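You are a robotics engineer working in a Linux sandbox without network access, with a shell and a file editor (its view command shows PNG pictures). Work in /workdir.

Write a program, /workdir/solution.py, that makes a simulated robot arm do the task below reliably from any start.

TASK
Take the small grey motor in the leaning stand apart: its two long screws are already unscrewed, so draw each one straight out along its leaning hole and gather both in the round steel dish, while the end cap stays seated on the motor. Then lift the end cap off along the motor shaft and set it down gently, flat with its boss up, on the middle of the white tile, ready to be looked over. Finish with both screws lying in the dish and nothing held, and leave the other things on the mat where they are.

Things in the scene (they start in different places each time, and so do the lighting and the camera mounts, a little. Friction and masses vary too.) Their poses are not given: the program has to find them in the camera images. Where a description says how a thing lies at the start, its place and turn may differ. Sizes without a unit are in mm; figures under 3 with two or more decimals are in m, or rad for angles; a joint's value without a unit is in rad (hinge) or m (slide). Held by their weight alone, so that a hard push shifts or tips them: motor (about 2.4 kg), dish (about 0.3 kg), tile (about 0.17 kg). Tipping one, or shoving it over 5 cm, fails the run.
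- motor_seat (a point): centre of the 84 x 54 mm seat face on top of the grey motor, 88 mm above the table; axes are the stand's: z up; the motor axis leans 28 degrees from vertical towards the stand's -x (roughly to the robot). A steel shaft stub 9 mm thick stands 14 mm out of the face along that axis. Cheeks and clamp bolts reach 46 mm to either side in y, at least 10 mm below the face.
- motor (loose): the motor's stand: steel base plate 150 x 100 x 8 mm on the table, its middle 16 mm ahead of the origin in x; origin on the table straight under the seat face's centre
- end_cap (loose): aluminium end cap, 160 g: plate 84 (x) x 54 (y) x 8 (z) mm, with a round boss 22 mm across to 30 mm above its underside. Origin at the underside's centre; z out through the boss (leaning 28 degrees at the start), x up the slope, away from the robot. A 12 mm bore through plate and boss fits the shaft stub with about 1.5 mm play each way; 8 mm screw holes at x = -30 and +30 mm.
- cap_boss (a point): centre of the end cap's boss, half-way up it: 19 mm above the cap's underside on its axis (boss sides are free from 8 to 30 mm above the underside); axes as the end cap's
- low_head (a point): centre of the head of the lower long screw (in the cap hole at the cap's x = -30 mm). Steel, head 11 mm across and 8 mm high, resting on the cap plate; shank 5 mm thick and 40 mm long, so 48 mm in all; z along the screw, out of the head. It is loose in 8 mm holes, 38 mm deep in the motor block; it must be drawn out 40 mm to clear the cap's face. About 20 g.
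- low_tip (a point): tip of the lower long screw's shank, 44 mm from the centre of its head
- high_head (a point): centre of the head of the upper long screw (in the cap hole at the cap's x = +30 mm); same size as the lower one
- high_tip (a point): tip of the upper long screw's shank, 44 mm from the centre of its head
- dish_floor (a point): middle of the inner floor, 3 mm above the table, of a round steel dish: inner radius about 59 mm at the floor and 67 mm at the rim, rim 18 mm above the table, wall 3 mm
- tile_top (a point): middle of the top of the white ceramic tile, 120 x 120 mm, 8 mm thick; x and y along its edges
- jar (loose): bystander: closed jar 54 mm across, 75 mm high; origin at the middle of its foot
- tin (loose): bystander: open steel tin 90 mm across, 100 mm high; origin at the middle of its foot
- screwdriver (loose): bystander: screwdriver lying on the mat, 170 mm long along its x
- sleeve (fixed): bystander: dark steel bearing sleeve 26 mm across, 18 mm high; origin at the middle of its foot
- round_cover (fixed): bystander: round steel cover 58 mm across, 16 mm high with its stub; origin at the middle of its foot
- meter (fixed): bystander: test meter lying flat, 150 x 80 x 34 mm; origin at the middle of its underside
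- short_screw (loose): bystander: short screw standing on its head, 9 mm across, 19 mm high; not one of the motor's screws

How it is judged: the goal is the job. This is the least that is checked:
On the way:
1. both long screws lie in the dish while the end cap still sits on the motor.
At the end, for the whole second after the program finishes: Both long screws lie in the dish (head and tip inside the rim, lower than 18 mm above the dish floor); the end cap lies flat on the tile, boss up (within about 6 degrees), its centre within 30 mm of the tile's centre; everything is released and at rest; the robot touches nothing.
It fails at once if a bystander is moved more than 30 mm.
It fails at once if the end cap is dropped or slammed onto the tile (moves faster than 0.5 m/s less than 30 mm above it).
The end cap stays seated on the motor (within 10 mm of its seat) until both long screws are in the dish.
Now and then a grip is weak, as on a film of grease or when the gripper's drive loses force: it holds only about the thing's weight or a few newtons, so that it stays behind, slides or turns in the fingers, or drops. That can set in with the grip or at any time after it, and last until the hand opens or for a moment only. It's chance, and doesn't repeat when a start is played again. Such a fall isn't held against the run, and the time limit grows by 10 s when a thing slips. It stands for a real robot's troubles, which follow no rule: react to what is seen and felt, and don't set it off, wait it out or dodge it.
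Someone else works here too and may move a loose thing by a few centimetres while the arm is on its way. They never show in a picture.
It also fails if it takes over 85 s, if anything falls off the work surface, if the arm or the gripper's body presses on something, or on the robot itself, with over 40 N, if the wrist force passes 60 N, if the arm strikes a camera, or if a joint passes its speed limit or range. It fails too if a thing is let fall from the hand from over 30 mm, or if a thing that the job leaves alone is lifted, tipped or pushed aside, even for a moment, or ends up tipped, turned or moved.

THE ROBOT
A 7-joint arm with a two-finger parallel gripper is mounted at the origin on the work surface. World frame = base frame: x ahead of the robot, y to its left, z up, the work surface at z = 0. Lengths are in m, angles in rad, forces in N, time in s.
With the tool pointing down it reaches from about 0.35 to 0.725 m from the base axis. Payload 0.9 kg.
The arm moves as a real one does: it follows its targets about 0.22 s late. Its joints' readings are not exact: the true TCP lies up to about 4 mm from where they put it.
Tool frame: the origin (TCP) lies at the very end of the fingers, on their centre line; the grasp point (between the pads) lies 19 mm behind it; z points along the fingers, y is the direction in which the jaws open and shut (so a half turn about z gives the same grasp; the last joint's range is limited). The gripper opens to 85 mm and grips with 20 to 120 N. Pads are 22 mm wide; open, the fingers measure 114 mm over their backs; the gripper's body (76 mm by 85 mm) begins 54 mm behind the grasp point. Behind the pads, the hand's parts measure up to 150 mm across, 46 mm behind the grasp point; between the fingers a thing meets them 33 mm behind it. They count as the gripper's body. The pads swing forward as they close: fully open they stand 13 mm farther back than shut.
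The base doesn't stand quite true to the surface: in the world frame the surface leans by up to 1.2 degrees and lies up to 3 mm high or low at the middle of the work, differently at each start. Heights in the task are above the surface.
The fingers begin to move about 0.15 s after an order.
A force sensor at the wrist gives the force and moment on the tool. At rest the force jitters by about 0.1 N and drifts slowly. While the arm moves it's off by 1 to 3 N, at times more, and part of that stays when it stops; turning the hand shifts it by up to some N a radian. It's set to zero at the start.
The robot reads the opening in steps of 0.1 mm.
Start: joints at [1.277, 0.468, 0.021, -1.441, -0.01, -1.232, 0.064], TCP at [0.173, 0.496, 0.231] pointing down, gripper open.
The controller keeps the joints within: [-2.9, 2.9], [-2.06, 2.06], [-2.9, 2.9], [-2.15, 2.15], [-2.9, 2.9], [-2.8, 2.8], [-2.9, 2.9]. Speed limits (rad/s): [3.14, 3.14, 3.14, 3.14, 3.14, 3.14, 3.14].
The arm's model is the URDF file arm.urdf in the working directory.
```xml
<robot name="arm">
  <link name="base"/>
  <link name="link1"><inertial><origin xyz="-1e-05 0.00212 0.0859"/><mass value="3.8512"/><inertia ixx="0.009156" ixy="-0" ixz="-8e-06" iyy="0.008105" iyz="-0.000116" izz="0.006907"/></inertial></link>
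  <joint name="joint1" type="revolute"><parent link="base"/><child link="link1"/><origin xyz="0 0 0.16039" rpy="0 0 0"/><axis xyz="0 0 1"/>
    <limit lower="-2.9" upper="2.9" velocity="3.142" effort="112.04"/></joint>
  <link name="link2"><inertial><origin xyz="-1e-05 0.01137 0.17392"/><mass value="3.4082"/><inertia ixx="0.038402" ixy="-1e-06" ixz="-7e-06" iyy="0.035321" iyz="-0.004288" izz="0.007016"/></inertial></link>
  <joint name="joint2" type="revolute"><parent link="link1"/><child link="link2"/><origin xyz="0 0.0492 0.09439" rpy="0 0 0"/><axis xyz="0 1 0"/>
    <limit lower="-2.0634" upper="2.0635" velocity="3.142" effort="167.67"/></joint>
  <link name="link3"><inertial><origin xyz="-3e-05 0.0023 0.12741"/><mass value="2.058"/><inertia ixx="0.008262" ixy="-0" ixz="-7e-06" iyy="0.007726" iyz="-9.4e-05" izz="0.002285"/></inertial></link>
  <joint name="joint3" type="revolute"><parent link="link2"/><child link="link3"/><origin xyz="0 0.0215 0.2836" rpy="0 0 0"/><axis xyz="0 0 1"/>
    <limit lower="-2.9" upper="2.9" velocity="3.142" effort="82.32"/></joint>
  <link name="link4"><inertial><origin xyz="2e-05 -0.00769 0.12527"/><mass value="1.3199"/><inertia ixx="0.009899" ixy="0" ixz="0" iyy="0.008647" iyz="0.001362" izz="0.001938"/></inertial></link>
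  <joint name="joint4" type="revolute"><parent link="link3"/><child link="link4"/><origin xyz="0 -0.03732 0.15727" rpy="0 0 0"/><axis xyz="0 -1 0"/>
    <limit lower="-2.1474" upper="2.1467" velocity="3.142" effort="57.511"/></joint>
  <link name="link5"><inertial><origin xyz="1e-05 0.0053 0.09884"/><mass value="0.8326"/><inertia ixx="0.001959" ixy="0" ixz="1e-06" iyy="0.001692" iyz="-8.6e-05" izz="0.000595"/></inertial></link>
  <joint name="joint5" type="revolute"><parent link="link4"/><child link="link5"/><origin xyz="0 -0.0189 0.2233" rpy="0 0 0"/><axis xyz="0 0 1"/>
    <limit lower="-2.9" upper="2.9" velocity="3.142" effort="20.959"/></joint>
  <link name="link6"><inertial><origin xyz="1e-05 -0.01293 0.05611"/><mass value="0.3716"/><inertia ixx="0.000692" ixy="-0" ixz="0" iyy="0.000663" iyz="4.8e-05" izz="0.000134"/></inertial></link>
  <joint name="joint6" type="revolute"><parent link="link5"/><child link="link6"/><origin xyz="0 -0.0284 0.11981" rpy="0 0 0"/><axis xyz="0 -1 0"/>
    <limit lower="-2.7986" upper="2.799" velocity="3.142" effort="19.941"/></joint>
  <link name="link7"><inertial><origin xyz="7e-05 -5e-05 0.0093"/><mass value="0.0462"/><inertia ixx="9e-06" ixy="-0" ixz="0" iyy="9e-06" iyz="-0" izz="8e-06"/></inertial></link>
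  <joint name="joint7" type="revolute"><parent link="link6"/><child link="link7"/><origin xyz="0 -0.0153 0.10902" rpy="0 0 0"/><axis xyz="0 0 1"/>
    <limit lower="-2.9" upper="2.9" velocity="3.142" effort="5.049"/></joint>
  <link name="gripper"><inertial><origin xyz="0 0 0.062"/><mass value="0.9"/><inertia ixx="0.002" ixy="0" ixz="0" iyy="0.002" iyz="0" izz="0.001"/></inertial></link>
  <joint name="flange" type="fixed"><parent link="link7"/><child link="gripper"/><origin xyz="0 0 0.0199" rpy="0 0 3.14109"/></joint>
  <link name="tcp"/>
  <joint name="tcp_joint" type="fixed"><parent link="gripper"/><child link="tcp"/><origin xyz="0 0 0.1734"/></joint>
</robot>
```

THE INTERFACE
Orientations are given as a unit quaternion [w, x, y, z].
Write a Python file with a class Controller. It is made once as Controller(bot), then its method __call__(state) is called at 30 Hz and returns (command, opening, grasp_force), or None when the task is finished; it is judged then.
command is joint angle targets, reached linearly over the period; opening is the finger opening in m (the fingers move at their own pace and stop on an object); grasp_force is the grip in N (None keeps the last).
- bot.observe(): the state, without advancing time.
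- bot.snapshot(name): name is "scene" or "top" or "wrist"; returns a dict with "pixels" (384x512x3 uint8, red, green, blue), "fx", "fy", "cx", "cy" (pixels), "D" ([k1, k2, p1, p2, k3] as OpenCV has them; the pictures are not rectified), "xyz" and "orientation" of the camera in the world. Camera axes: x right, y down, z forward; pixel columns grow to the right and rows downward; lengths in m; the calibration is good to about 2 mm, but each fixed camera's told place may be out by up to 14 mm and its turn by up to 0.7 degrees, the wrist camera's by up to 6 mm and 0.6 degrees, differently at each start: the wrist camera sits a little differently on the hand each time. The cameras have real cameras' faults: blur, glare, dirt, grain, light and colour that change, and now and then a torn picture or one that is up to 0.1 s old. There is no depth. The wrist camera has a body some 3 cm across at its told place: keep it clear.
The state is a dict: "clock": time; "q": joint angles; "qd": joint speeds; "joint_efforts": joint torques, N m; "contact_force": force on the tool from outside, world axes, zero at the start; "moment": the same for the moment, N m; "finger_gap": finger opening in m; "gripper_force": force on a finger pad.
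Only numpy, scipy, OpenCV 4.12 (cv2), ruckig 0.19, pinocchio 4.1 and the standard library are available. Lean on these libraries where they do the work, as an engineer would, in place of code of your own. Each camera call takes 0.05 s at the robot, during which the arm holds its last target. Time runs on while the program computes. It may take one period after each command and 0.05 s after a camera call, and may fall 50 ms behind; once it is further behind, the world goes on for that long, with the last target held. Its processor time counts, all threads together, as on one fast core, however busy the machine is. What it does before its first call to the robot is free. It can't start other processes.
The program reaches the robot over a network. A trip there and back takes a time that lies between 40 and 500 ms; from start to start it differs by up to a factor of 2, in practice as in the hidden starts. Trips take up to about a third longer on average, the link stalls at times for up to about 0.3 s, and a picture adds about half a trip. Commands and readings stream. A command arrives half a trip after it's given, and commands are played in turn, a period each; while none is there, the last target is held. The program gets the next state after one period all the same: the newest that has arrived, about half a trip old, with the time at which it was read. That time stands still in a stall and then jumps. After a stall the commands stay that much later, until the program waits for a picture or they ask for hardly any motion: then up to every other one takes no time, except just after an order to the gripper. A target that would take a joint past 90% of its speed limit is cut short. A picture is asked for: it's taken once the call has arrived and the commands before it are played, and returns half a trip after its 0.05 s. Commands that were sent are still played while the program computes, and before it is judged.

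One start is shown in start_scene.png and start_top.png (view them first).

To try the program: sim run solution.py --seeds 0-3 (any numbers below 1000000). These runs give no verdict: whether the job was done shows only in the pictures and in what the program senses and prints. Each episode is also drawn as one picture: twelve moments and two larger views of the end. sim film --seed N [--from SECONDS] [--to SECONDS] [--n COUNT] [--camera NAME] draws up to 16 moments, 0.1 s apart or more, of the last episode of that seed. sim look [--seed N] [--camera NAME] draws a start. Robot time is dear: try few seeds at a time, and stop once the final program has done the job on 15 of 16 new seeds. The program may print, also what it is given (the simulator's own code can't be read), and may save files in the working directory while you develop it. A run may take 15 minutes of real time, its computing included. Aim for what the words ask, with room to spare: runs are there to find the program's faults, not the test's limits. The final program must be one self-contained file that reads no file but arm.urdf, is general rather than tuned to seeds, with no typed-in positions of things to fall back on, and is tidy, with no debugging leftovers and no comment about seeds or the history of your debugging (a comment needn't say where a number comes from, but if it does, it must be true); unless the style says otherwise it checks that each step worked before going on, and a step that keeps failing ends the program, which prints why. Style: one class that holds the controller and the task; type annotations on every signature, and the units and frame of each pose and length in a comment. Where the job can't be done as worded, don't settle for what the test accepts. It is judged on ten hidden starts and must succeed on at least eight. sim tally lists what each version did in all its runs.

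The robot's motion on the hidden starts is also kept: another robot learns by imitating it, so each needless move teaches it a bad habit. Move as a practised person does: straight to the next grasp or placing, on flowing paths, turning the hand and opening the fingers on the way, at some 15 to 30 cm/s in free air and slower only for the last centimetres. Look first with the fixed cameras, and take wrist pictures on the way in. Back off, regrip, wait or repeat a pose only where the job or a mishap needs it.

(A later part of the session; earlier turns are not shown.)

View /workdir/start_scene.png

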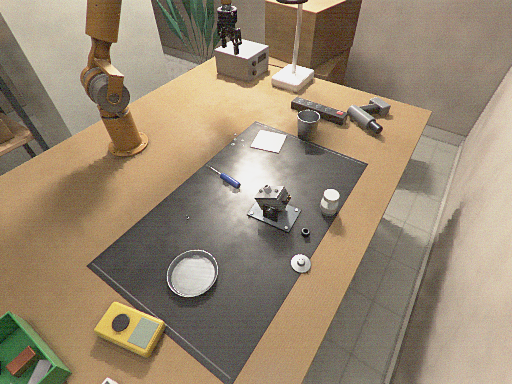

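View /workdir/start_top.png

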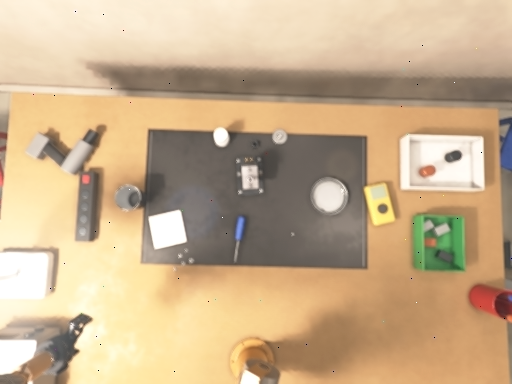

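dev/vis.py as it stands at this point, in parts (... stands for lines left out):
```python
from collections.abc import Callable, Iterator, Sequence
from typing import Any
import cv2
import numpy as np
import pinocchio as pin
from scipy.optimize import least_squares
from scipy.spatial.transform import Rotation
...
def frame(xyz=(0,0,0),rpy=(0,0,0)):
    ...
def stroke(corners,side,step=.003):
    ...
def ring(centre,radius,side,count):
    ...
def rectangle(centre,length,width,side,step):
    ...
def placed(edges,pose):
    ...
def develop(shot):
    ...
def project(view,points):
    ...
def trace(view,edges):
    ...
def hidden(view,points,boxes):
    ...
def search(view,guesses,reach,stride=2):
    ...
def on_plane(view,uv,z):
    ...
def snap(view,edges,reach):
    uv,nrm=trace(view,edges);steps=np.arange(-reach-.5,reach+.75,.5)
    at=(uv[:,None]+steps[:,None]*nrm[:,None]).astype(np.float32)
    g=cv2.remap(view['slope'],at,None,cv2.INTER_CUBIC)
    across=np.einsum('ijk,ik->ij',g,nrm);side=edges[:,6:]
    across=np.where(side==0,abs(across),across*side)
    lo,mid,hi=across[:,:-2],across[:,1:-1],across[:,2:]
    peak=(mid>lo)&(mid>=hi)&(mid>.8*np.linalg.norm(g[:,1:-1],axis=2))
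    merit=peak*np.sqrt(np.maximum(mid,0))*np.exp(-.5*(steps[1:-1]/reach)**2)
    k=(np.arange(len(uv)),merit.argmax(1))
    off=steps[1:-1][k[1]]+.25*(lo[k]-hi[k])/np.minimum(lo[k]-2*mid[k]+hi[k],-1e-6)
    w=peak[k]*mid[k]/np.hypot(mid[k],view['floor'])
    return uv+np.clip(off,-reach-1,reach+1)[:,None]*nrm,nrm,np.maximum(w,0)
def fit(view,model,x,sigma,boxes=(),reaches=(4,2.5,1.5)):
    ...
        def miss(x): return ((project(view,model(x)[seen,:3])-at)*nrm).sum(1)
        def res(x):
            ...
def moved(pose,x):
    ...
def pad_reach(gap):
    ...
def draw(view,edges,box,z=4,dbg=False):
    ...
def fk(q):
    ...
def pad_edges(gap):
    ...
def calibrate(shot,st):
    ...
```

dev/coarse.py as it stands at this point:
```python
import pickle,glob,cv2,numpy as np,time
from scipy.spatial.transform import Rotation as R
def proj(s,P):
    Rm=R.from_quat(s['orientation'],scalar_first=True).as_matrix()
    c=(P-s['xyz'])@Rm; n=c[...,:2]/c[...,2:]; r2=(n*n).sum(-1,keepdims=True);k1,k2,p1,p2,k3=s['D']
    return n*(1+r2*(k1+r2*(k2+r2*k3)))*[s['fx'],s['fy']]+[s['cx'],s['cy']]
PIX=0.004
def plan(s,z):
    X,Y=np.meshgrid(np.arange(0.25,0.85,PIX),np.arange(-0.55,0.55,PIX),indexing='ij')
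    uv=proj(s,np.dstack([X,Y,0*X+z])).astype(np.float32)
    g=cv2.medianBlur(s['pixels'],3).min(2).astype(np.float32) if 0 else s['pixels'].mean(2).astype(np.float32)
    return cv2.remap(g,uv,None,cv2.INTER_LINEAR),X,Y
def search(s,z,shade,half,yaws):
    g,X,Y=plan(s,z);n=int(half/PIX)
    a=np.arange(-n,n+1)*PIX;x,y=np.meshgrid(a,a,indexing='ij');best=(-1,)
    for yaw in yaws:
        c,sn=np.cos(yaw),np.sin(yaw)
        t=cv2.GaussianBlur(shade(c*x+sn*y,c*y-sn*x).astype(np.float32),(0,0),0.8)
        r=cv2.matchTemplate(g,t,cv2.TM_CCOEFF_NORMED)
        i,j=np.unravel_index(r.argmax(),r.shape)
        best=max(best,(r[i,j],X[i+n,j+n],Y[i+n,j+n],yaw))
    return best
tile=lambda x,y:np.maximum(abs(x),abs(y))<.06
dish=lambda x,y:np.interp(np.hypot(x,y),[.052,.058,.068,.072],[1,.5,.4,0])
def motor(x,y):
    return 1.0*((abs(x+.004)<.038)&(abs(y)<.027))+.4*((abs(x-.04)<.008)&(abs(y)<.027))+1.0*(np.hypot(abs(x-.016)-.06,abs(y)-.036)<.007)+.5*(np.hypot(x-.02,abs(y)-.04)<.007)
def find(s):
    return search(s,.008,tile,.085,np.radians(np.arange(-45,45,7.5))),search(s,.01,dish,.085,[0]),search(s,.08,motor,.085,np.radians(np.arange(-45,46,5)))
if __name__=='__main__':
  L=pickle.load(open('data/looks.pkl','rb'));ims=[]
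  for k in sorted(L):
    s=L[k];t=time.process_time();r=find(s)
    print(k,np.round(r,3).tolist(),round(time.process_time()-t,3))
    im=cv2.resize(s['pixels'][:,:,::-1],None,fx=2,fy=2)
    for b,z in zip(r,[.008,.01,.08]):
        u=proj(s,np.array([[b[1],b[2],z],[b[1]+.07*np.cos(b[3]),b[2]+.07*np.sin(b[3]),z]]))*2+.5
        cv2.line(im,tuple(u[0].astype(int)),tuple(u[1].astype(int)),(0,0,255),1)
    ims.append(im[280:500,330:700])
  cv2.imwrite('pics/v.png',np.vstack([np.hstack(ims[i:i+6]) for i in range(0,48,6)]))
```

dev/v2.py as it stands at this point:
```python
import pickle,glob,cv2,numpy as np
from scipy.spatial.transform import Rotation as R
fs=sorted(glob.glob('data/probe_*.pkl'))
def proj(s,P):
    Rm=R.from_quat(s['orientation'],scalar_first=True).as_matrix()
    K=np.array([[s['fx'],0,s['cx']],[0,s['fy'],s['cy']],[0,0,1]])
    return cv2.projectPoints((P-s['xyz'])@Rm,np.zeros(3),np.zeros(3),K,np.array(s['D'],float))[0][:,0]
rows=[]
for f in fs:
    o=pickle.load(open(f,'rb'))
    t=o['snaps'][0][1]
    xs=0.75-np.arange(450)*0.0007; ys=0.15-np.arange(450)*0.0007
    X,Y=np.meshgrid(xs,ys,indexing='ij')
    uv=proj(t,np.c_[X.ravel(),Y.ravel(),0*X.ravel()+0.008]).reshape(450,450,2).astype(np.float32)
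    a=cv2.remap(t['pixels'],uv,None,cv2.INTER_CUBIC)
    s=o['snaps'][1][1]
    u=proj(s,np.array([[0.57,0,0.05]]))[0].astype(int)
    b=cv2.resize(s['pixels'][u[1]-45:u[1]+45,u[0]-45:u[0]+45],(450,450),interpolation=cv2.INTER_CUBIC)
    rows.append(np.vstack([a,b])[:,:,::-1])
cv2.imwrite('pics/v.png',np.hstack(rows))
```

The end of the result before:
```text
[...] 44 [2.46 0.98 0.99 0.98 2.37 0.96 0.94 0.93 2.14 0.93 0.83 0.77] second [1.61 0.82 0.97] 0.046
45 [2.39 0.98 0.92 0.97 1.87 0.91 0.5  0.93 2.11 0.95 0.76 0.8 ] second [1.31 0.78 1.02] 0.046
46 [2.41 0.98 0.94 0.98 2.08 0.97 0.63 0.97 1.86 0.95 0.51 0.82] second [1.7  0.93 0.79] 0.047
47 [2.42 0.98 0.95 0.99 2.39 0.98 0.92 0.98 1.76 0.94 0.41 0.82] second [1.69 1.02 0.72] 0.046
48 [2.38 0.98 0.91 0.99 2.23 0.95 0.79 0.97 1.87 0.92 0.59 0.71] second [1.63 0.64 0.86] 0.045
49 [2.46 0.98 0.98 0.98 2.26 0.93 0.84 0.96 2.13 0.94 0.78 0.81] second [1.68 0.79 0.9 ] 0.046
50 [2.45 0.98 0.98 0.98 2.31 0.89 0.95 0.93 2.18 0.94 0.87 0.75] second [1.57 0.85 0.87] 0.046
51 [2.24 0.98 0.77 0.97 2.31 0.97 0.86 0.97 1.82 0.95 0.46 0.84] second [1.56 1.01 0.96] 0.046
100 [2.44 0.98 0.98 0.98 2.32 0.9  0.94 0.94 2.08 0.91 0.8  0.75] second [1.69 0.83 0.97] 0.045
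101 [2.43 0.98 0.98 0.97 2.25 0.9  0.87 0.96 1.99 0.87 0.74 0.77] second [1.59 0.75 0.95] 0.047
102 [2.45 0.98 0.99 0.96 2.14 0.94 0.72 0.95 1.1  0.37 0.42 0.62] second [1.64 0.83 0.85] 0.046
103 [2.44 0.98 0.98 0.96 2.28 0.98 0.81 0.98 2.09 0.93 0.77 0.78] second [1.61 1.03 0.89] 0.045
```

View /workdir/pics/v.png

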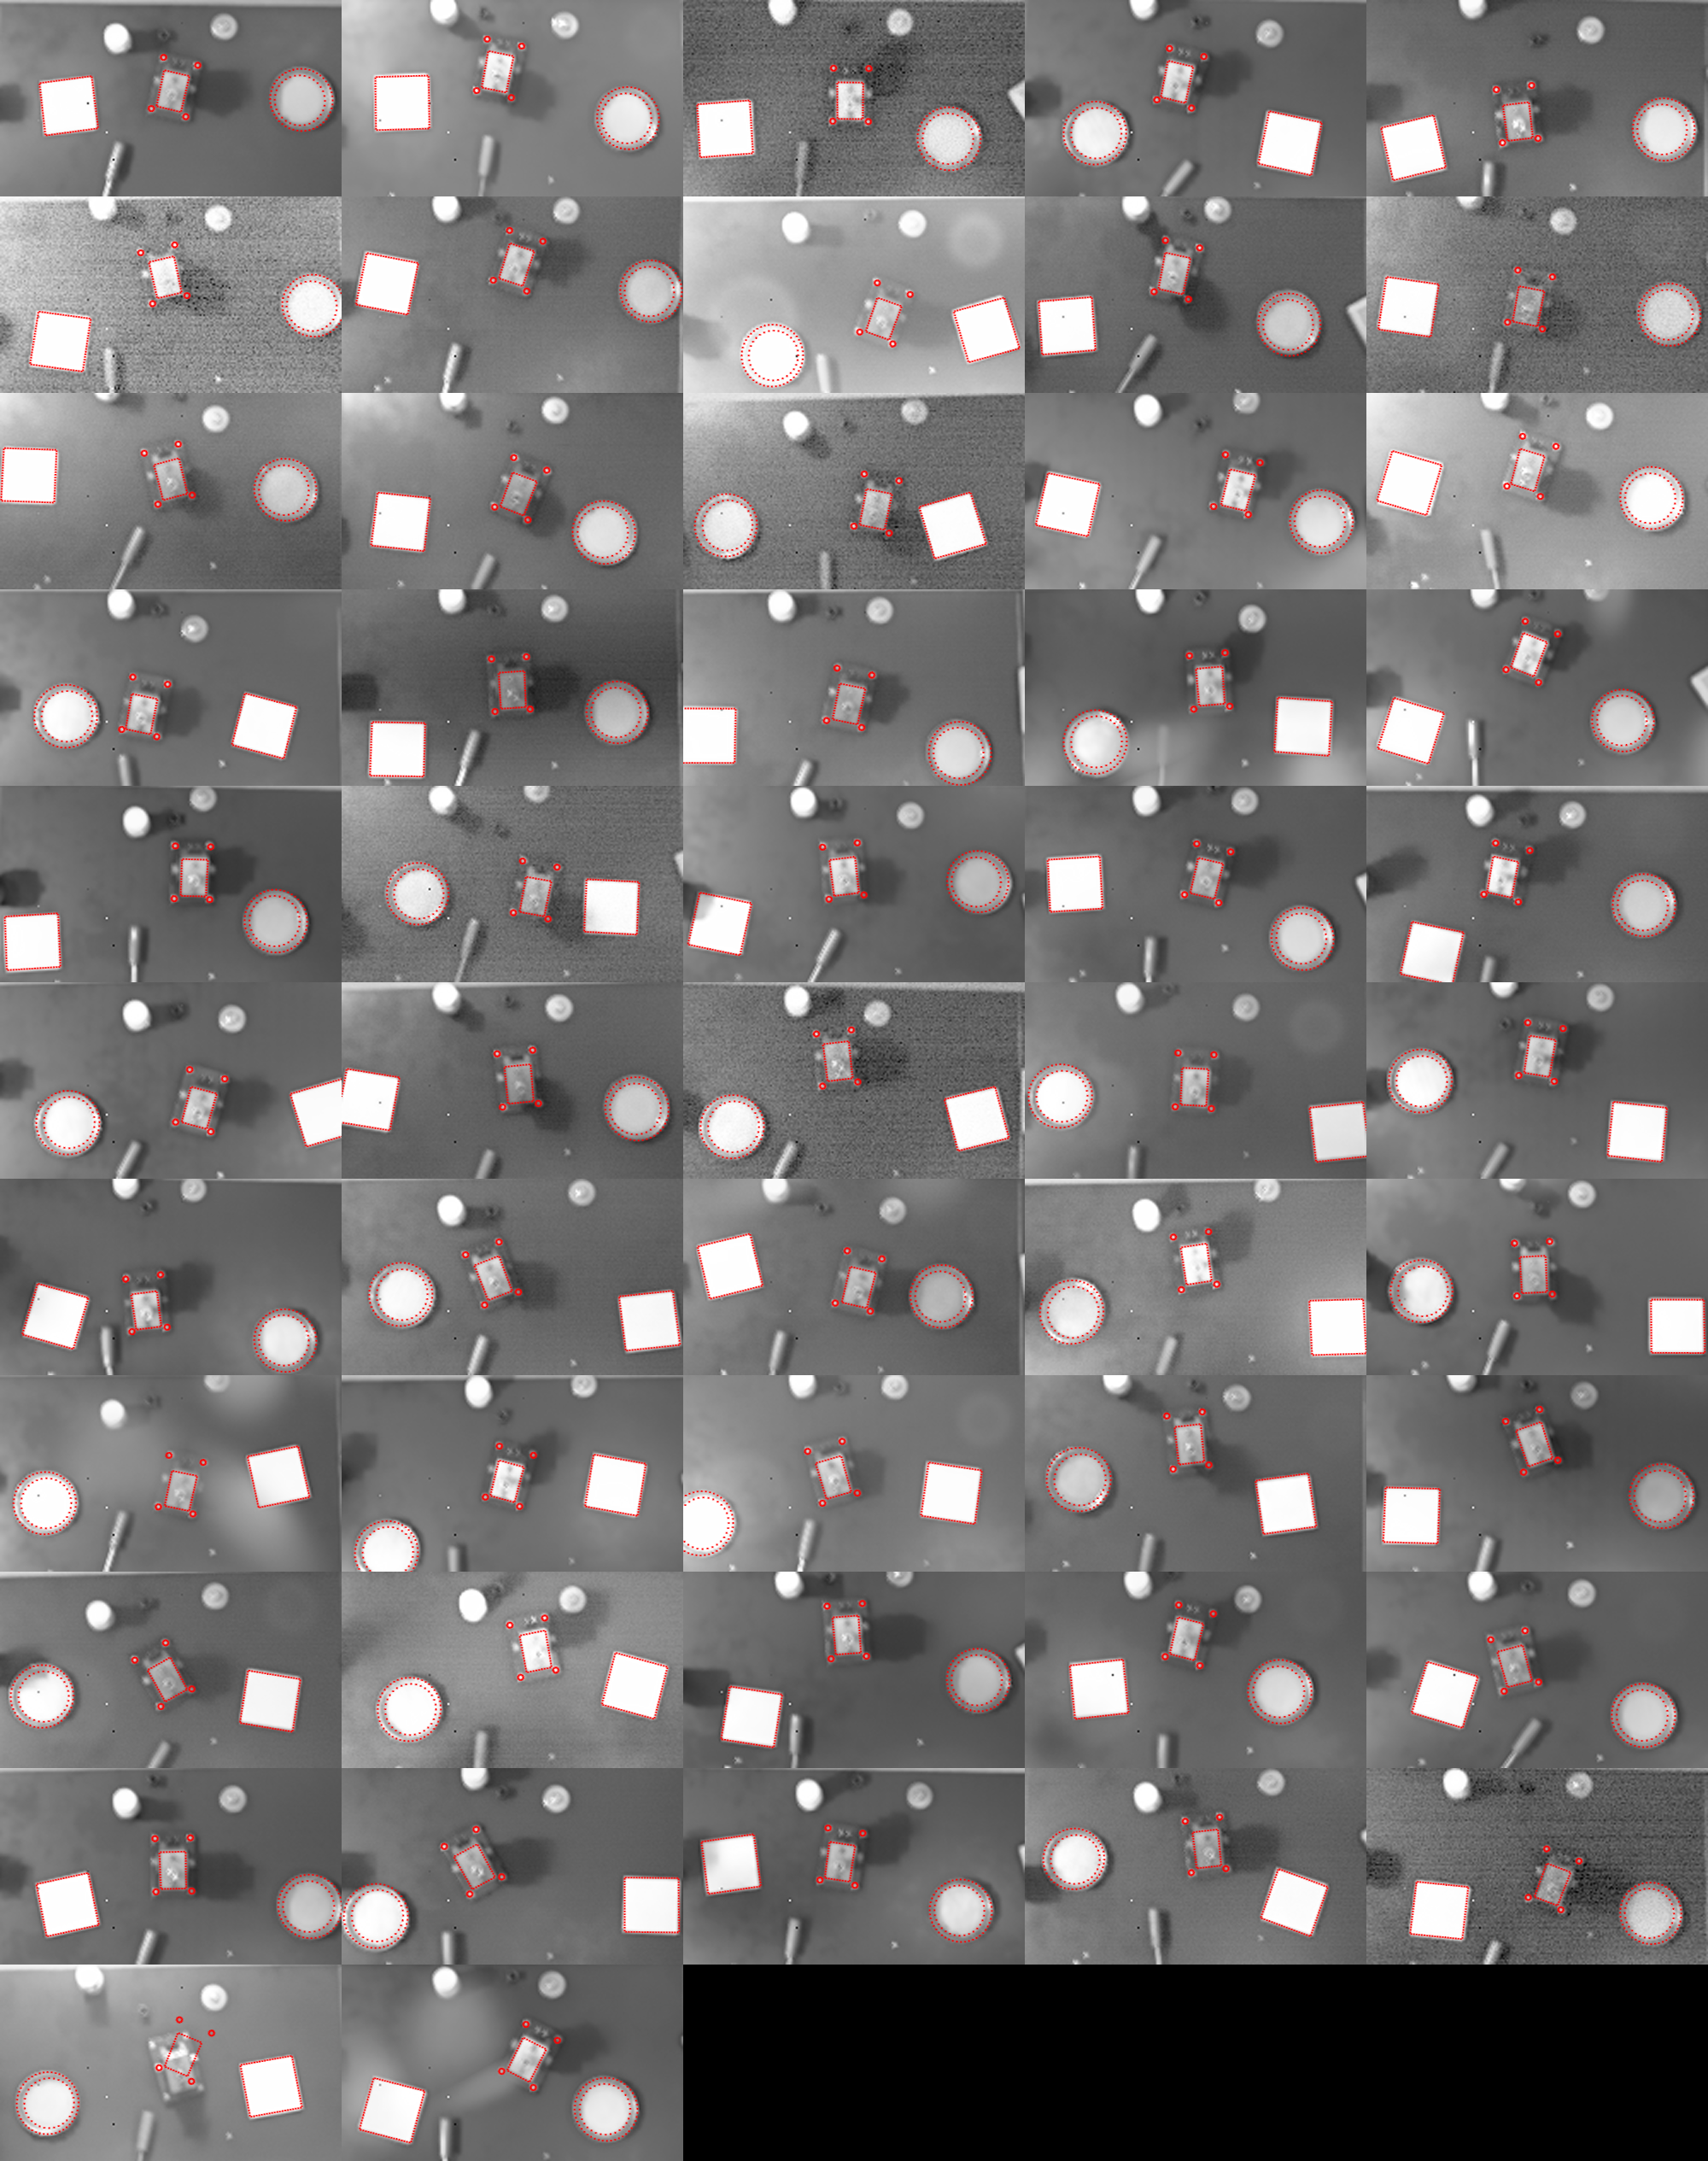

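```bash
cd /workdir; cat > solution.py <<'E'
"""Take the leaning motor apart: both long screws into the dish, the end cap onto the tile.

Units are m, rad, s and N, and pixels in pictures. A pose is a pin.SE3 in the world (base)
frame unless its comment names another frame. Things are found by matching 3-D edge models:
roughly in the fixed cameras, then finely in a wrist picture taken on each way in.
"""
from collections.abc import Callable, Generator, Sequence
from typing import Any

import cv2
import numpy as np
import pinocchio as pin
import ruckig
from scipy.optimize import least_squares
from scipy.spatial.transform import Rotation

Array = np.ndarray
View = dict[str, Any]  # a rectified picture, its gradients and its camera; see develop()
Box = tuple[pin.SE3, Array]  # pose of its centre, half sizes (m)
Leg = tuple[pin.SE3, float, float]  # TCP goal, top speed (m/s), way left when the next starts (m)
type Steps[T] = Generator[None, None, T]  # yields once per control period


# ---------------------------------------------------------------------------- geometry

def frame(xyz: Sequence[float] = (0, 0, 0), rpy: Sequence[float] = (0, 0, 0)) -> pin.SE3:
    """Pose from a position (m) and roll, pitch, yaw (rad), in the caller's frame."""
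    return pin.SE3(pin.rpy.rpyToMatrix(*map(float, rpy)), np.array(xyz, float))


def moved(pose: pin.SE3, shift: Sequence[float], turn: Sequence[float] = (0, 0, 0)) -> pin.SE3:
    """`pose` shifted (m) and turned about its own origin (rotation vector), in parent axes."""
    return pin.SE3(pin.exp3(np.array(turn, float)) @ pose.rotation, pose.translation + shift)


def heading(pose: pin.SE3) -> float:
    """Direction of the pose's x axis seen from above (rad, world)."""
    return float(np.arctan2(pose.rotation[1, 0], pose.rotation[0, 0]))


# An edge model has one row per edge point: position (m), direction, and the side that is
# brighter as the camera sees it (+1 left, -1 right, 0 either), in the frame of its thing.

def stroke(corners: Sequence[Sequence[float]], side: int, step: float) -> Array:
    """Edge points `step` (m) apart along a polyline (m)."""
    ends = np.asarray(corners, float)
    rows = []
    for a, b in zip(ends, ends[1:]):
        length = np.linalg.norm(b - a)
        count = max(1, round(length / step))
        rows += [[*(a + (b - a) * (i + 0.5) / count), *((b - a) / length), side]
                 for i in range(count)]
    return np.array(rows)


def ring(centre: Sequence[float], radius: float, side: int, count: int) -> Array:
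    """Edge points on a circle about z (m); side +1 is brighter inside."""
    angle = np.linspace(0, 2 * np.pi, count, endpoint=False)
    c, s, zero = np.cos(angle), np.sin(angle), np.zeros(count)
    return np.c_[np.c_[c, s, zero] * radius + centre, -s, c, zero, zero + side]


def rectangle(length: float, width: float, z: float, step: float) -> Array:
    """Edge points of a bright rectangle centred on the z axis (m)."""
    x, y = length / 2, width / 2
    return stroke([(x, y, z), (-x, y, z), (-x, -y, z), (x, -y, z), (x, y, z)], 1, step)


def placed(edges: Array, pose: pin.SE3) -> Array:
    """An edge model carried into the parent frame of `pose`."""
    turn = pose.rotation.T
    return np.hstack([edges[:, :3] @ turn + pose.translation, edges[:, 3:6] @ turn, edges[:, 6:]])


def pad_reach(gap: float) -> float:
    """Tool-frame z of the pads' ends (m) at an opening of `gap` (m): they swing on links."""
    return float(np.sqrt(0.0575 ** 2 - (gap / 2 - 0.0057) ** 2) - 0.0572)


def pad_edges(gap: float) -> Array:
    """Outline of both dark pads as the wrist camera sees it (m, tool frame)."""
    lines = [([(0.011, 0.0067, -0.009), (0.011, 0.0067, -0.003)], 0.001),
             ([(0.011, 0.0063, -0.0028), (0.011, 0.0015, -0.0028)], 0.0006),
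             ([(0.006, 0, 0), (-0.006, 0, 0)], 0.0012),
             ([(-0.0102, 0, -0.005), (-0.0102, 0, -0.02)], 0.0012)]
    return np.vstack([stroke(np.add(line, (0, gap / 2, pad_reach(gap))) * (1, s, 1), -s, step)
                      for s in (1, -1) for line, step in lines])


# ------------------------------------------------------------------------------ vision

def develop(shot: dict[str, Any]) -> View:
    """Rectify a snapshot and work out its gradients. "pose" is the camera in the world."""
    matrix = np.array([[shot["fx"], 0, shot["cx"]], [0, shot["fy"], shot["cy"]], [0, 0, 1]])
    grey = shot["pixels"].astype(np.float32) @ np.full(3, 1 / 3, np.float32)
    maps = cv2.initUndistortRectifyMap(matrix, np.array(shot["D"], float), None, matrix,
                                       grey.shape[::-1], cv2.CV_32FC1)
    grey = cv2.remap(grey, *maps, cv2.INTER_CUBIC, borderMode=cv2.BORDER_REPLICATE)
    soft = cv2.GaussianBlur(grey, (0, 0), 0.7)
    gx, gy = cv2.Scharr(soft, -1, 1, 0, scale=1 / 32), cv2.Scharr(soft, -1, 0, 1, scale=1 / 32)
    power = gx * gx + gy * gy
    grain = max(1.5, 3 * float(np.sqrt(np.median(power[::4, ::4]))))
    scale = 1 / np.sqrt(power + grain ** 2)
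    ux, uy = gx * scale, gy * scale
    votes = cv2.merge([ux, uy, ux * ux - uy * uy, 2 * ux * uy])  # signed, then unsigned direction
    turn = Rotation.from_quat(shot["orientation"], scalar_first=True).as_matrix()
    return {"grey": grey, "slope": cv2.merge([gx, gy]), "grain": grain, "K": matrix,
            "votes": {1: votes, 2: cv2.pyrDown(votes)}, "hand": [],
            "pose": pin.SE3(turn, np.array(shot["xyz"], float))}


def project(view: View, points: Array) -> Array:
    """Pixels of points (m, the frame of the view's pose)."""
    rays = (points - view["pose"].translation) @ (view["pose"].rotation @ view["K"].T)
    return rays[..., :2] / rays[..., 2:]


def on_level(view: View, pixel: Array, z: float) -> Array:
    """The point (m, world) at height `z` (m) that shows at `pixel`."""
    eye = view["pose"].translation
    ray = view["pose"].rotation @ np.linalg.solve(view["K"], [*pixel, 1])
    return eye + ray * (z - eye[2]) / ray[2]


def trace(view: View, edges: Array) -> tuple[Array, Array]:
    """Pixels of edge points, and their unit normals to the left."""
    pixels = project(view, edges[:, :3])
    along = project(view, edges[:, :3] + 0.001 * edges[:, 3:6]) - pixels
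    return pixels, along[:, ::-1] * (1, -1) / (np.hypot(*along.T)[:, None] + 1e-9)


def in_sight(view: View, points: Array, boxes: Sequence[Box] = ()) -> Array:
    """Which points (m, world) are in the picture and not behind the hand or `boxes`."""
    pixels, eye = project(view, points), view["pose"].translation
    seen = ((pixels > 3) & (pixels < np.subtract(view["grey"].shape[::-1], 4))).all(axis=1)
    for pose, half in [*view["hand"], *boxes]:
        start, rays = pose.actInv(eye), (points - eye) @ pose.rotation + 1e-12
        a, b = (-half - start) / rays, (half - start) / rays
        seen &= np.minimum(a, b).max(axis=1) >= np.maximum(a, b).min(axis=1).clip(max=0.995)
    return seen


def match(view: View, edges: Array, reach: int, stride: int) -> Array:
    """Score (up to 1) of an edge model for each shift within `reach` pixels, `stride` apart."""
    pixels, normals = trace(view, edges)
    side, (nx, ny) = edges[:, 6], normals.T
    weights = np.c_[nx * side, ny * side, (nx * nx - ny * ny) * (side == 0),
                    2 * nx * ny * (side == 0)] / len(edges)
    cells = np.rint(pixels / stride).astype(int)
    low, size, steps = cells.min(axis=0), np.ptp(cells, axis=0) + 1, reach // stride
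    template = np.zeros((size[1], size[0], 4), np.float32)
    np.add.at(template, tuple((cells - low).T[::-1]), weights)
    window = cv2.warpAffine(view["votes"][stride], np.c_[np.eye(2), steps - low],
                            tuple(size + 2 * steps), flags=cv2.INTER_NEAREST)
    return cv2.matchTemplate(window, template, cv2.TM_CCORR)


def peak(scores: Array, stride: int) -> tuple[float, Array]:
    """The best score of match(), and its shift (pixels)."""
    _, best, _, cell = cv2.minMaxLoc(scores)
    return best, (np.array(cell) - len(scores) // 2) * stride


def search(view: View, edges: Array, guesses: Sequence[pin.SE3], reach: int,
           stride: int) -> list[tuple[float, pin.SE3]]:
    """Slide each guessed pose level to where the model fits best; scores and poses, best first."""
    found = []
    for guess in guesses:
        model = placed(edges, guess)
        score, shift = peak(match(view, model, reach, stride), stride)
        centre = model[:, :3].mean(axis=0)
        spot = on_level(view, project(view, centre) + shift, centre[2])
        found.append((score, moved(guess, spot - centre)))
    return sorted(found, key=lambda item: -item[0])


def nearest_edges(view: View, edges: Array, reach: float) -> tuple[Array, Array, Array]:
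    """For each edge point the picture's edge within `reach` pixels: pixel, normal, weight."""
    pixels, normals = trace(view, edges)
    steps = np.arange(-reach - 0.5, reach + 0.75, 0.5)
    probes = (pixels[:, None] + steps[:, None] * normals[:, None]).astype(np.float32)
    slope = cv2.remap(view["slope"], probes, None, cv2.INTER_CUBIC)
    across = np.einsum("ijk,ik->ij", slope, normals)
    across = np.where(edges[:, 6:] == 0, abs(across), across * edges[:, 6:])
    before, here, after = across[:, :-2], across[:, 1:-1], across[:, 2:]
    crest = (here > before) & (here >= after) & (here > 0.8 * np.linalg.norm(slope[:, 1:-1], axis=2))
    merit = crest * np.sqrt(here.clip(0)) * np.exp(-0.5 * (steps[1:-1] / reach) ** 2)
    best = np.arange(len(edges)), merit.argmax(axis=1)
    bend = np.minimum(before[best] - 2 * here[best] + after[best], -1e-6)
    offset = steps[1:-1][best[1]] + (0.25 * (before[best] - after[best]) / bend).clip(-0.5, 0.5)
    weight = crest[best] * here[best] / np.hypot(here[best], view["grain"])
    return pixels + offset[:, None] * normals, normals, weight


def fit(view: View, model: Callable[[Array], Array], spread: Sequence[float],
        boxes: Sequence[Box] = ()) -> tuple[Array, float]:
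    """Fit the parameters of an edge model, each expected within `spread` of zero.

    Returns them and the share of the visible edge points that then lie on an edge.
    """
    scale = np.array(spread)
    x = np.zeros(len(scale))
    seen = in_sight(view, model(x)[:, :3], boxes)
    if seen.mean() < 0.25:
        return x, 0.0
    for reach in (4.0, 2.5, 1.5):
        pixels, normals, weight = nearest_edges(view, model(x * scale)[seen], reach)

        def miss(y: Array) -> Array:
            return ((project(view, model(y * scale)[seen, :3]) - pixels) * normals).sum(axis=1)

        def residuals(y: Array) -> Array:
            off = miss(y)
            return np.r_[weight * off / (1 + (3 * off / reach) ** 2) ** 0.25, y]

        x = least_squares(residuals, x, method="lm", xtol=1e-2, ftol=1e-2).x
    return x * scale, float(np.mean(weight * (abs(miss(x)) < 1)))


def agreement(view: View, edges: Array) -> float:
    """How well a placed edge model lies on the picture's edges, give or take 2 pixels."""
    return peak(match(view, edges, 2, 1), 1)[0]


# ------------------------------------------------------------------- the things' shapes

SEAT = frame((0, 0, 0.088), (0, -np.radians(28), 0))  # the seated cap, in the stand's frame
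PLATE = 0.008  # m, cap frame: top of the cap's plate
HOLES = {"upper": 0.030, "lower": -0.030}  # m, cap frame: x of the screws
HEAD, BOSS = 0.011, 0.022  # m, across

# Edge models (m), each in the frame of its thing, with z = 0 on the table or the cap's underside.
TILE = rectangle(0.12, 0.12, 0.008, 0.006)
DISH = np.vstack([ring((0, 0, 0.018), 0.070, 1, 48), ring((0, 0, 0.003), 0.057, 1, 32)])
TIN = ring((0, 0, 0.1), 0.045, 0, 48)
JAR = ring((0, 0, 0.075), 0.027, 1, 32)
CAP = np.vstack([rectangle(0.084, 0.054, PLATE, 0.005), ring((0, 0, 0.030), 0.006, -1, 16)])
SOCKET = ring((0, 0, 0.016), 0.0024, -1, 12)  # the dark socket of a seated screw
BOLTS = np.vstack([ring((0.016 + x, y, 0.012), 0.006, 1, 12)
                   for x in (-0.06, 0.06) for y in (-0.04, 0.04)])
MOTOR = np.vstack([placed(CAP, SEAT), BOLTS])
MOTOR_BLOCK = (SEAT * frame((0, 0, -0.02)), np.array([0.043, 0.028, 0.026]))

# The hand as spheres: x, y, z, radius (m, tool frame).
HAND = np.array([(0, 0.012, -0.012, 0.011), (0, -0.012, -0.012, 0.011),
                 (0, 0.02, -0.035, 0.016), (0, -0.02, -0.035, 0.016),
                 (0, 0.048, -0.068, 0.022), (0, -0.048, -0.068, 0.022),
                 (0, 0, -0.105, 0.05), (0, 0, -0.16, 0.05), (0, 0, -0.23, 0.05),
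                 (0, 0, -0.30, 0.06), (0.087, -0.022, -0.143, 0.028)])

# ------------------------------------------------------------------------------ motion

PERIOD = 1 / 30  # s
FAST, NEAR, SLOW = 0.28, 0.15, 0.04  # m/s: in free air, close to things, the last centimetres
ACCELERATION, JERK = 1.0, 6.0  # m/s^2, m/s^3
TURN_RADIUS = 0.22  # m; a turn of the hand is timed like an arc of this radius
FACING = frame(rpy=(np.pi, 0, 0))  # the tool pointing down a thing's z axis, jaws along its y
SHOULDER = np.array([0, 0, 0.255])  # m, world
WRIST = np.array([0, 0, -0.302])  # m, tool frame
FOLDED, FOLD_EASE = 0.392, 0.01  # m: least shoulder-to-wrist distance, and its easing zone


def progress(length: float, speed: float) -> Array:
    """Share of a jerk-limited move of `length` (m) that is done after each period."""
    order, path = ruckig.InputParameter(1), ruckig.Trajectory(1)
    order.target_position, order.max_velocity = [length], [speed]
    order.max_acceleration, order.max_jerk = [ACCELERATION], [JERK]
    ruckig.Ruckig(1).calculate(order, path)
    times = np.linspace(0, path.duration, int(path.duration / PERIOD) + 2)
    return np.array([path.at_time(t)[0][0] for t in times]) / length


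def unfolded(pose: pin.SE3, least: float = FOLDED) -> pin.SE3:
    """The TCP pose, tipped as needed to keep the wrist `least` (m) from the shoulder."""
    back, out = pose.rotation @ WRIST, pose.translation - SHOULDER
    span = np.linalg.norm(out + back)
    if span >= least + FOLD_EASE:
        return pose
    wanted = least + max(span - least + FOLD_EASE, 0) ** 2 / (4 * FOLD_EASE)
    a, b = np.linalg.norm(out), np.linalg.norm(back)
    now, then = np.arccos((np.array([span, wanted]) ** 2 - a * a - b * b) / (2 * a * b))
    axis = np.cross(back, out)
    return moved(pose, (0, 0, 0), axis / np.linalg.norm(axis) * (now - then))


class Controller:
    """The arm's controller and the task, which is a generator stepped once per period."""

    def __init__(self, bot: Any) -> None:
        cv2.setNumThreads(1)
        self.arm = pin.buildModelFromUrdf("arm.urdf")
        self.arm_data = self.arm.createData()
        self.tcp = self.arm.getFrameId("tcp")
        self.bot = bot
        self.state = bot.observe()
        self.joints = np.array(self.state["q"])  # rad, as last commanded
        self.pose = self._forward(self.joints)  # TCP, as last commanded
        self.opening, self.force = 0.085, 25.0  # m, N
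        self.mount = pin.SE3.Identity()  # true wrist camera, in the frame of the told one
        self.things: dict[str, pin.SE3] = {}  # origins on the table, as last seen
        self.cap = pin.SE3.Identity()  # the end cap, as last seen
        self.task = self._run()

    def __call__(self, state: dict[str, Any]) -> tuple[Array, float, float] | None:
        self.state = state
        try:
            next(self.task)
        except StopIteration:
            return None
        except RuntimeError as reason:
            print(f"Stopped: {reason}")
            return None
        return self.joints, self.opening, self.force

    # -------------------------------------------------------------------------- the arm

    def _forward(self, joints: Array) -> pin.SE3:
        """TCP pose at the given joint angles (rad)."""
        pin.forwardKinematics(self.arm, self.arm_data, joints)
        return pin.updateFramePlacement(self.arm, self.arm_data, self.tcp).copy()

    def _command(self, pose: pin.SE3) -> None:
        """Aim the joints at a nearby TCP pose, easing the two roll joints towards zero."""
        self.pose, goal, joints = pose, unfolded(pose), self.joints.copy()
        for attempt in range(3):
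            now = self._forward(joints)
            error = np.r_[goal.translation - now.translation,
                          pin.log3(goal.rotation @ now.rotation.T)]
            jacobian = pin.computeFrameJacobian(self.arm, self.arm_data, joints, self.tcp,
                                                pin.LOCAL_WORLD_ALIGNED)
            drift = -joints * (0, 0, 1, 0, 1, 0, 0) * 6 * np.linalg.norm(error[:3]) * (attempt == 0)
            joints += drift + jacobian.T @ np.linalg.solve(
                jacobian @ jacobian.T + 1e-4 * np.eye(6), error - jacobian @ drift)
        step = joints.clip(self.arm.lowerPositionLimit + 0.01,
                           self.arm.upperPositionLimit - 0.01) - self.joints
        self.joints = self.joints + step / max(1, abs(step).max() / (2.0 * PERIOD))

    def _move(self, legs: Sequence[Leg], stop: Callable[[], bool] = lambda: False) -> Steps[bool]:
        """Run straight legs that overlap into one flowing path. False if `stop` cut it short."""
        start, last, begin, parts = self.pose, self.pose, 0, []
        for goal, speed, blend in legs:
            shift = goal.translation - last.translation
            turn = pin.log3(goal.rotation @ last.rotation.T)
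            length = max(np.linalg.norm(shift), TURN_RADIUS * np.linalg.norm(turn), 1e-4)
            share = progress(length, speed)
            parts.append((begin + np.arange(len(share)), share, shift, turn))
            begin += int(np.argmax(share >= 1 - blend / length - 1e-9))
            last = goal
        tick, rate, end = 0.0, 1.0, max(part[0][-1] for part in parts)
        while tick < end and rate > 0:
            if rate < 1 or stop():
                rate -= 0.25
            tick += rate
            pose = start
            for ticks, share, shift, turn in parts:
                done = np.interp(tick, ticks, share)
                pose = moved(pose, done * shift, done * turn)
            self._command(pose)
            yield
        return rate == 1

    def _wait(self, seconds: float, done: Callable[[], bool] = lambda: False) -> Steps[bool]:
        """Hold still until `done`, for `seconds` at most."""
        for _ in range(round(seconds / PERIOD)):
            if done():
                return True
            yield
        return done()

    def _lag(self) -> float:
        """Distance (m) from the measured TCP to the commanded one."""
        return float(np.linalg.norm(self._forward(self.state["q"]).translation
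                                    - self.pose.translation))

    def _clearance(self, pose: pin.SE3) -> float:
        """Least gap (m) between the hand at a TCP pose and the tall things on the table."""
        centres = HAND[:, :3] @ pose.rotation.T + pose.translation
        gaps = []
        for name, radius, height in (("motor", 0.06, 0.125), ("tin", 0.06, 0.1), ("jar", 0.04, 0.075)):
            if name in self.things:
                offsets = centres - self.things[name].translation
                gaps.append(np.hypot((np.hypot(*offsets.T[:2]) - radius).clip(0),
                                     (offsets[:, 2] - height).clip(0)) - HAND[:, 3])
        return float(np.min(gaps))

    def _handiest(self, poses: Sequence[pin.SE3]) -> pin.SE3:
        """Of TCP poses, the one within reach and clear of things that needs the least turning."""
        def cost(pose: pin.SE3) -> float:
            turn = np.linalg.norm(pin.log3(pose.rotation @ self.pose.rotation.T))
            cramp = np.linalg.norm(pin.log3(pose.rotation @ unfolded(pose).rotation.T))
            return turn + 30 * cramp + 100 * max(0.025 - self._clearance(pose), 0)
        return min(poses, key=cost)

    # -------------------------------------------------------------------------- looking

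    def _picture(self, camera: str) -> View:
        """A picture; the wrist camera's comes with its corrected pose and the fingers' boxes."""
        view = develop(self.bot.snapshot(camera))
        self.state = self.bot.observe()
        if camera == "wrist":
            view["pose"] = view["pose"] * self.mount
            view["tool"] = tool = self._forward(self.state["q"])
            y = self.state["finger_gap"] / 2
            for side in (1, -1):
                view["hand"] += [
                    (tool * frame((0, side * (y + 0.007), -0.02)), np.array([0.013, 0.009, 0.021])),
                    (tool * frame((0, side * (y + 0.03), -0.065)), np.array([0.02, 0.032, 0.03]))]
        return view

    def _calibrate(self) -> None:
        """Find how the wrist camera sits on the hand from where the open pads show."""
        for _ in range(4):
            view = self._picture("wrist")
            edges = placed(pad_edges(self.state["finger_gap"]), view["pose"].actInv(view["tool"]))
            view["pose"], view["hand"] = frame(), []
            (_, shift), depth = max(
                ((peak(match(view, placed(edges, frame((0, 0, z))), 24, 1), 1), z)
                 for z in np.arange(-0.008, 0.009, 0.001)), key=lambda item: item[0][0])
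            rough = frame((*(shift * edges[:, 2].mean() / view["K"][0, 0]), depth))
            x, quality = fit(view, lambda x: placed(edges, moved(rough, x[:3], x[3:])),
                             [0.01] * 3 + [0.004] * 3)
            if quality > 0.6:
                self.mount = moved(rough, x[:3], x[3:]).inverse()
                return
        raise RuntimeError("the wrist camera doesn't show the fingers clearly")

    def _survey(self) -> None:
        """Find the things roughly in the top picture, and confirm them in the scene picture."""
        for _ in range(4):
            top, scene = self._picture("top"), self._picture("scene")
            below = top["pose"].translation * (1, 1, 0)
            for name, edges, yaws in (("tile", TILE, range(-45, 45, 9)), ("dish", DISH, [0]),
                                      ("motor", MOTOR, range(-42, 43, 7)),
                                      ("tin", TIN, [0]), ("jar", JAR, [0])):
                guesses = [frame(below + (0.1, 0, 0), (0, 0, np.radians(yaw))) for yaw in yaws]
                reach = 150 if name == "tin" else 100
                score, pose = max(
                    ((score + search(scene, edges, [pose], 12, 1)[0][0], pose)
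                     for score, pose in search(top, edges, guesses, reach, 1)[:3]),
                    key=lambda item: item[0])
                self.log = getattr(self, "log", []) + [(name, score)]
                if score > 1.05:
                    self.things[name] = pose
            if {"tile", "dish", "motor"} <= self.things.keys():
                return
        raise RuntimeError(f"the fixed cameras show only: {', '.join(self.things)}")
E
cat > dev/t_coarse.py <<'E'
import sys,pickle,time;sys.path[:0]=['.','dev']
from solution import *
from vis import draw
L=pickle.load(open('data/looks.pkl','rb'));ims=[]
class Bot:
    def observe(s):return dict(q=np.array([1.277,.468,.021,-1.441,-.01,-1.232,.064]))
    def snapshot(s,n):return L[k][n]
Controller._run=lambda s:None
for k in sorted(L):
    c=Controller(Bot());t=time.process_time()
    try:c._survey()
    except RuntimeError as e:print(e)
    print(k,np.array([s for n,s in c.log[:5]]),round(time.process_time()-t,3),[p.translation[:2] for p in c.things.values()][1:])
    M=dict(tile=TILE,dish=DISH,motor=MOTOR,tin=TIN,jar=JAR)
    ims.append(draw(develop(L[k]['top']),np.vstack([placed(M[n],p) for n,p in c.things.items()]),(105,115,365,255),2))
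cv2.imwrite('pics/v.png',np.vstack([np.hstack(ims[i:i+4]) for i in range(0,52,4)]))
E
OMP_NUM_THREADS=1 python dev/t_coarse.py
```

```text
4 [1.94 1.82 1.43 1.32 1.99] 0.216 [array([ 0.64, -0.3 ]), array([ 0.64, -0.01]), array([ 0.62, -0.28]), array([ 0.78, -0.12])]
5 [1.95 1.82 1.5  1.19 1.24] 0.203 [array([ 0.57, -0.28]), array([0.67, 0.  ]), array([ 0.57, -0.26]), array([ 0.77, -0.14])]
6 [1.77 1.77 1.37 0.92 1.34] 0.2 [array([ 0.54, -0.22]), array([ 0.62, -0.  ]), array([ 0.79, -0.11])]
7 [1.97 1.88 1.55 1.12 1.29] 0.2 [array([0.54, 0.24]), array([0.65, 0.05]), array([0.54, 0.22]), array([ 0.76, -0.14])]
8 [1.88 1.86 1.39 0.92 1.26] 0.196 [array([ 0.54, -0.31]), array([0.56, 0.02]), array([ 0.75, -0.13])]
9 [1.94 1.77 1.61 0.75 1.35] 0.195 [array([ 0.6 , -0.33]), array([ 0.66, -0.  ]), array([ 0.79, -0.12])]
10 [1.93 1.85 1.16 0.95 1.38] 0.193 [array([ 0.62, -0.32]), array([ 0.66, -0.02]), array([ 0.78, -0.12])]
11 [1.96 1.78 1.38 0.72 1.22] 0.197 [array([0.5 , 0.21]), array([ 0.57, -0.04]), array([ 0.79, -0.11])]
12 [1.93 1.84 1.59 0.94 1.47] 0.195 [array([ 0.56, -0.22]), array([0.66, 0.04]), array([ 0.8 , -0.05])]
13 [1.94 1.89 1.47 1.26 1.22] 0.193 [array([ 0.56, -0.3 ]), array([0.58, 0.01]), array([0.57, 0.49]), array([ 0.76, -0.07])]
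14 [1.93 1.86 1.54 0.87 1.27] 0.196 [array([ 0.61, -0.28]), array([ 0.63, -0.01]), array([ 0.76, -0.11])]
15 [1.94 1.95 1.47 1.1  1.31] 0.196 [array([ 0.52, -0.2 ]), array([ 0.61, -0.01]), array([ 0.52, -0.19]), array([ 0.79, -0.08])]
16 [1.94 1.75 1.52 1.04 1.94] 0.196 [array([0.56, 0.31]), array([ 0.59, -0.03]), array([0.78, 0.15])]
17 [1.78 1.82 1.42 1.29 1.69] 0.192 [array([ 0.56, -0.29]), array([ 0.62, -0.09]), array([ 0.55, -0.26]), array([0.79, 0.1 ])]
18 [1.88 1.9  1.41 1.06 1.23] 0.196 [array([ 0.6 , -0.24]), array([0.65, 0.03]), array([ 0.59, -0.23]), array([ 0.77, -0.12])]
19 [1.92 1.85 1.26 1.65 1.33] 0.199 [array([0.57, 0.21]), array([0.57, 0.04]), array([0.62, 0.43]), array([ 0.75, -0.07])]
20 [1.96 1.81 1.36 1.5  1.31] 0.196 [array([ 0.56, -0.26]), array([ 0.61, -0.03]), array([0.6, 0.4]), array([ 0.79, -0.12])]
21 [1.94 1.88 1.34 1.2  1.26] 0.196 [array([ 0.48, -0.26]), array([ 0.59, -0.02]), array([ 0.49, -0.24]), array([ 0.79, -0.09])]
22 [1.9  1.72 1.42 1.13 1.41] 0.2 [array([0.5 , 0.23]), array([ 0.62, -0.02]), array([0.5 , 0.21]), array([ 0.76, -0.11])]
23 [1.94 1.88 1.48 1.21 1.66] 0.195 [array([ 0.54, -0.21]), array([0.68, 0.01]), array([ 0.53, -0.19]), array([0.81, 0.11])]
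24 [1.91 1.94 1.55 1.04 1.61] 0.196 [array([ 0.54, -0.22]), array([ 0.63, -0.03]), array([0.75, 0.1 ])]
25 [1.87 1.71 1.41 0.92 1.92] 0.195 [array([0.59, 0.21]), array([ 0.58, -0.05]), array([0.8 , 0.14])]
26 [1.95 1.83 1.59 1.06 1.24] 0.195 [array([ 0.62, -0.31]), array([0.63, 0.02]), array([ 0.62, -0.27]), array([ 0.76, -0.13])]
27 [1.61 1.83 1.37 1.13 1.31] 0.191 [array([ 0.5 , -0.23]), array([ 0.62, -0.01]), array([ 0.5 , -0.21]), array([ 0.79, -0.09])]
28 [1.91 1.86 1.41 0.97 1.64] 0.194 [array([ 0.59, -0.24]), array([0.65, 0.07]), array([ 0.78, -0.08])]
29 [1.94 1.83 1.5  1.71 1.21] 0.192 [array([0.53, 0.25]), array([ 0.57, -0.04]), array([0.63, 0.47]), array([ 0.75, -0.11])]
30 [1.92 1.67 1.41 1.29 1.99] 0.189 [array([ 0.57, -0.29]), array([ 0.63, -0.03]), array([ 0.56, -0.26]), array([ 0.78, -0.12])]
31 [1.9  1.85 1.44 1.54 1.5 ] 0.187 [array([0.53, 0.25]), array([0.67, 0.02]), array([0.57, 0.45]), array([ 0.78, -0.07])]
32 [1.9  1.95 1.51 1.13 1.39] 0.19 [array([0.58, 0.29]), array([ 0.6 , -0.01]), array([0.58, 0.27]), array([ 0.76, -0.12])]
33 [1.92 1.9  1.3  1.56 1.33] 0.187 [array([0.59, 0.27]), array([0.65, 0.  ]), array([0.55, 0.45]), array([ 0.78, -0.12])]
34 [1.77 1.8  1.36 1.19 1.9 ] 0.192 [array([ 0.5 , -0.27]), array([0.56, 0.04]), array([ 0.5 , -0.25]), array([0.84, 0.09])]
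35 [1.91 1.92 1.59 1.62 1.24] 0.189 [array([0.59, 0.25]), array([0.62, 0.05]), array([0.67, 0.5 ]), array([ 0.8 , -0.15])]
36 [1.92 1.88 1.45 1.49 1.23] 0.19 [array([ 0.57, -0.22]), array([ 0.59, -0.03]), array([0.63, 0.47]), array([ 0.76, -0.1 ])]
37 [1.94 1.58 1.34 1.05 1.84] 0.19 [array([0.56, 0.28]), array([0.66, 0.  ]), array([0.56, 0.25]), array([0.77, 0.11])]
38 [1.96 1.61 1.37 1.48 1.34] 0.188 [array([0.55, 0.28]), array([0.59, 0.02]), array([0.63, 0.43]), array([ 0.77, -0.08])]
39 [1.75 1.95 1.48 1.61 1.93] 0.193 [array([0.56, 0.26]), array([ 0.58, -0.05]), array([0.6 , 0.46]), array([0.75, 0.1 ])]
40 [1.88 1.72 1.34 1.38 1.88] 0.188 [array([0.46, 0.3 ]), array([0.62, 0.02]), array([0.63, 0.42]), array([0.81, 0.08])]
41 [1.96 1.72 1.59 1.7  1.32] 0.19 [array([0.51, 0.33]), array([0.6 , 0.04]), array([0.65, 0.51]), array([ 0.8 , -0.09])]
42 [1.96 1.69 1.59 1.32 1.97] 0.188 [array([0.59, 0.24]), array([ 0.66, -0.  ]), array([0.59, 0.22]), array([0.8 , 0.16])]
43 [1.94 1.88 1.66 1.47 1.6 ] 0.188 [array([ 0.57, -0.28]), array([ 0.67, -0.  ]), array([0.6 , 0.44]), array([ 0.78, -0.11])]
44 [1.95 1.87 1.62 1.02 1.2 ] 0.188 [array([0.57, 0.28]), array([0.6, 0. ]), array([ 0.78, -0.11])]
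45 [1.77 1.34 1.61 0.81 1.27] 0.186 [array([0.53, 0.23]), array([ 0.65, -0.04]), array([ 0.76, -0.12])]
46 [1.92 1.47 1.16 0.98 1.2 ] 0.185 [array([ 0.56, -0.27]), array([0.65, 0.02]), array([0.77, 0.14])]
47 [1.85 1.9  1.25 1.16 1.19] 0.188 [array([ 0.55, -0.19]), array([0.67, 0.02]), array([ 0.55, -0.18]), array([ 0.75, -0.12])]
48 [1.84 1.68 1.37 1.12 1.24] 0.189 [array([ 0.51, -0.23]), array([0.61, 0.06]), array([ 0.51, -0.21]), array([ 0.77, -0.08])]
49 [1.93 1.75 1.49 1.18 1.97] 0.189 [array([ 0.53, -0.31]), array([0.62, 0.  ]), array([ 0.53, -0.28]), array([ 0.76, -0.13])]
50 [1.92 1.84 1.52 1.59 1.28] 0.19 [array([0.49, 0.28]), array([0.61, 0.05]), array([0.59, 0.44]), array([ 0.75, -0.11])]
51 [1.8  1.78 1.31 1.15 1.32] 0.188 [array([ 0.52, -0.26]), array([0.62, 0.01]), array([ 0.52, -0.25]), array([ 0.77, -0.16])]
100 [1.95 1.81 1.41 1.56 1.26] 0.189 [array([0.62, 0.29]), array([ 0.64, -0.02]), array([0.57, 0.45]), array([ 0.79, -0.16])]
101 [1.89 1.74 1.16 1.44 1.95] 0.187 [array([ 0.53, -0.28]), array([ 0.59, -0.05]), array([0.64, 0.44]), array([ 0.81, -0.1 ])]
102 [1.97 1.66 1.4  1.12 1.3 ] 0.188 [array([0.53, 0.29]), array([ 0.59, -0.01]), array([0.53, 0.26]), array([ 0.76, -0.09])]
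103 [1.95 1.79 1.5  1.26 1.94] 0.188 [array([ 0.53, -0.22]), array([ 0.63, -0.05]), array([ 0.52, -0.21]), array([ 0.79, -0.1 ])]
```

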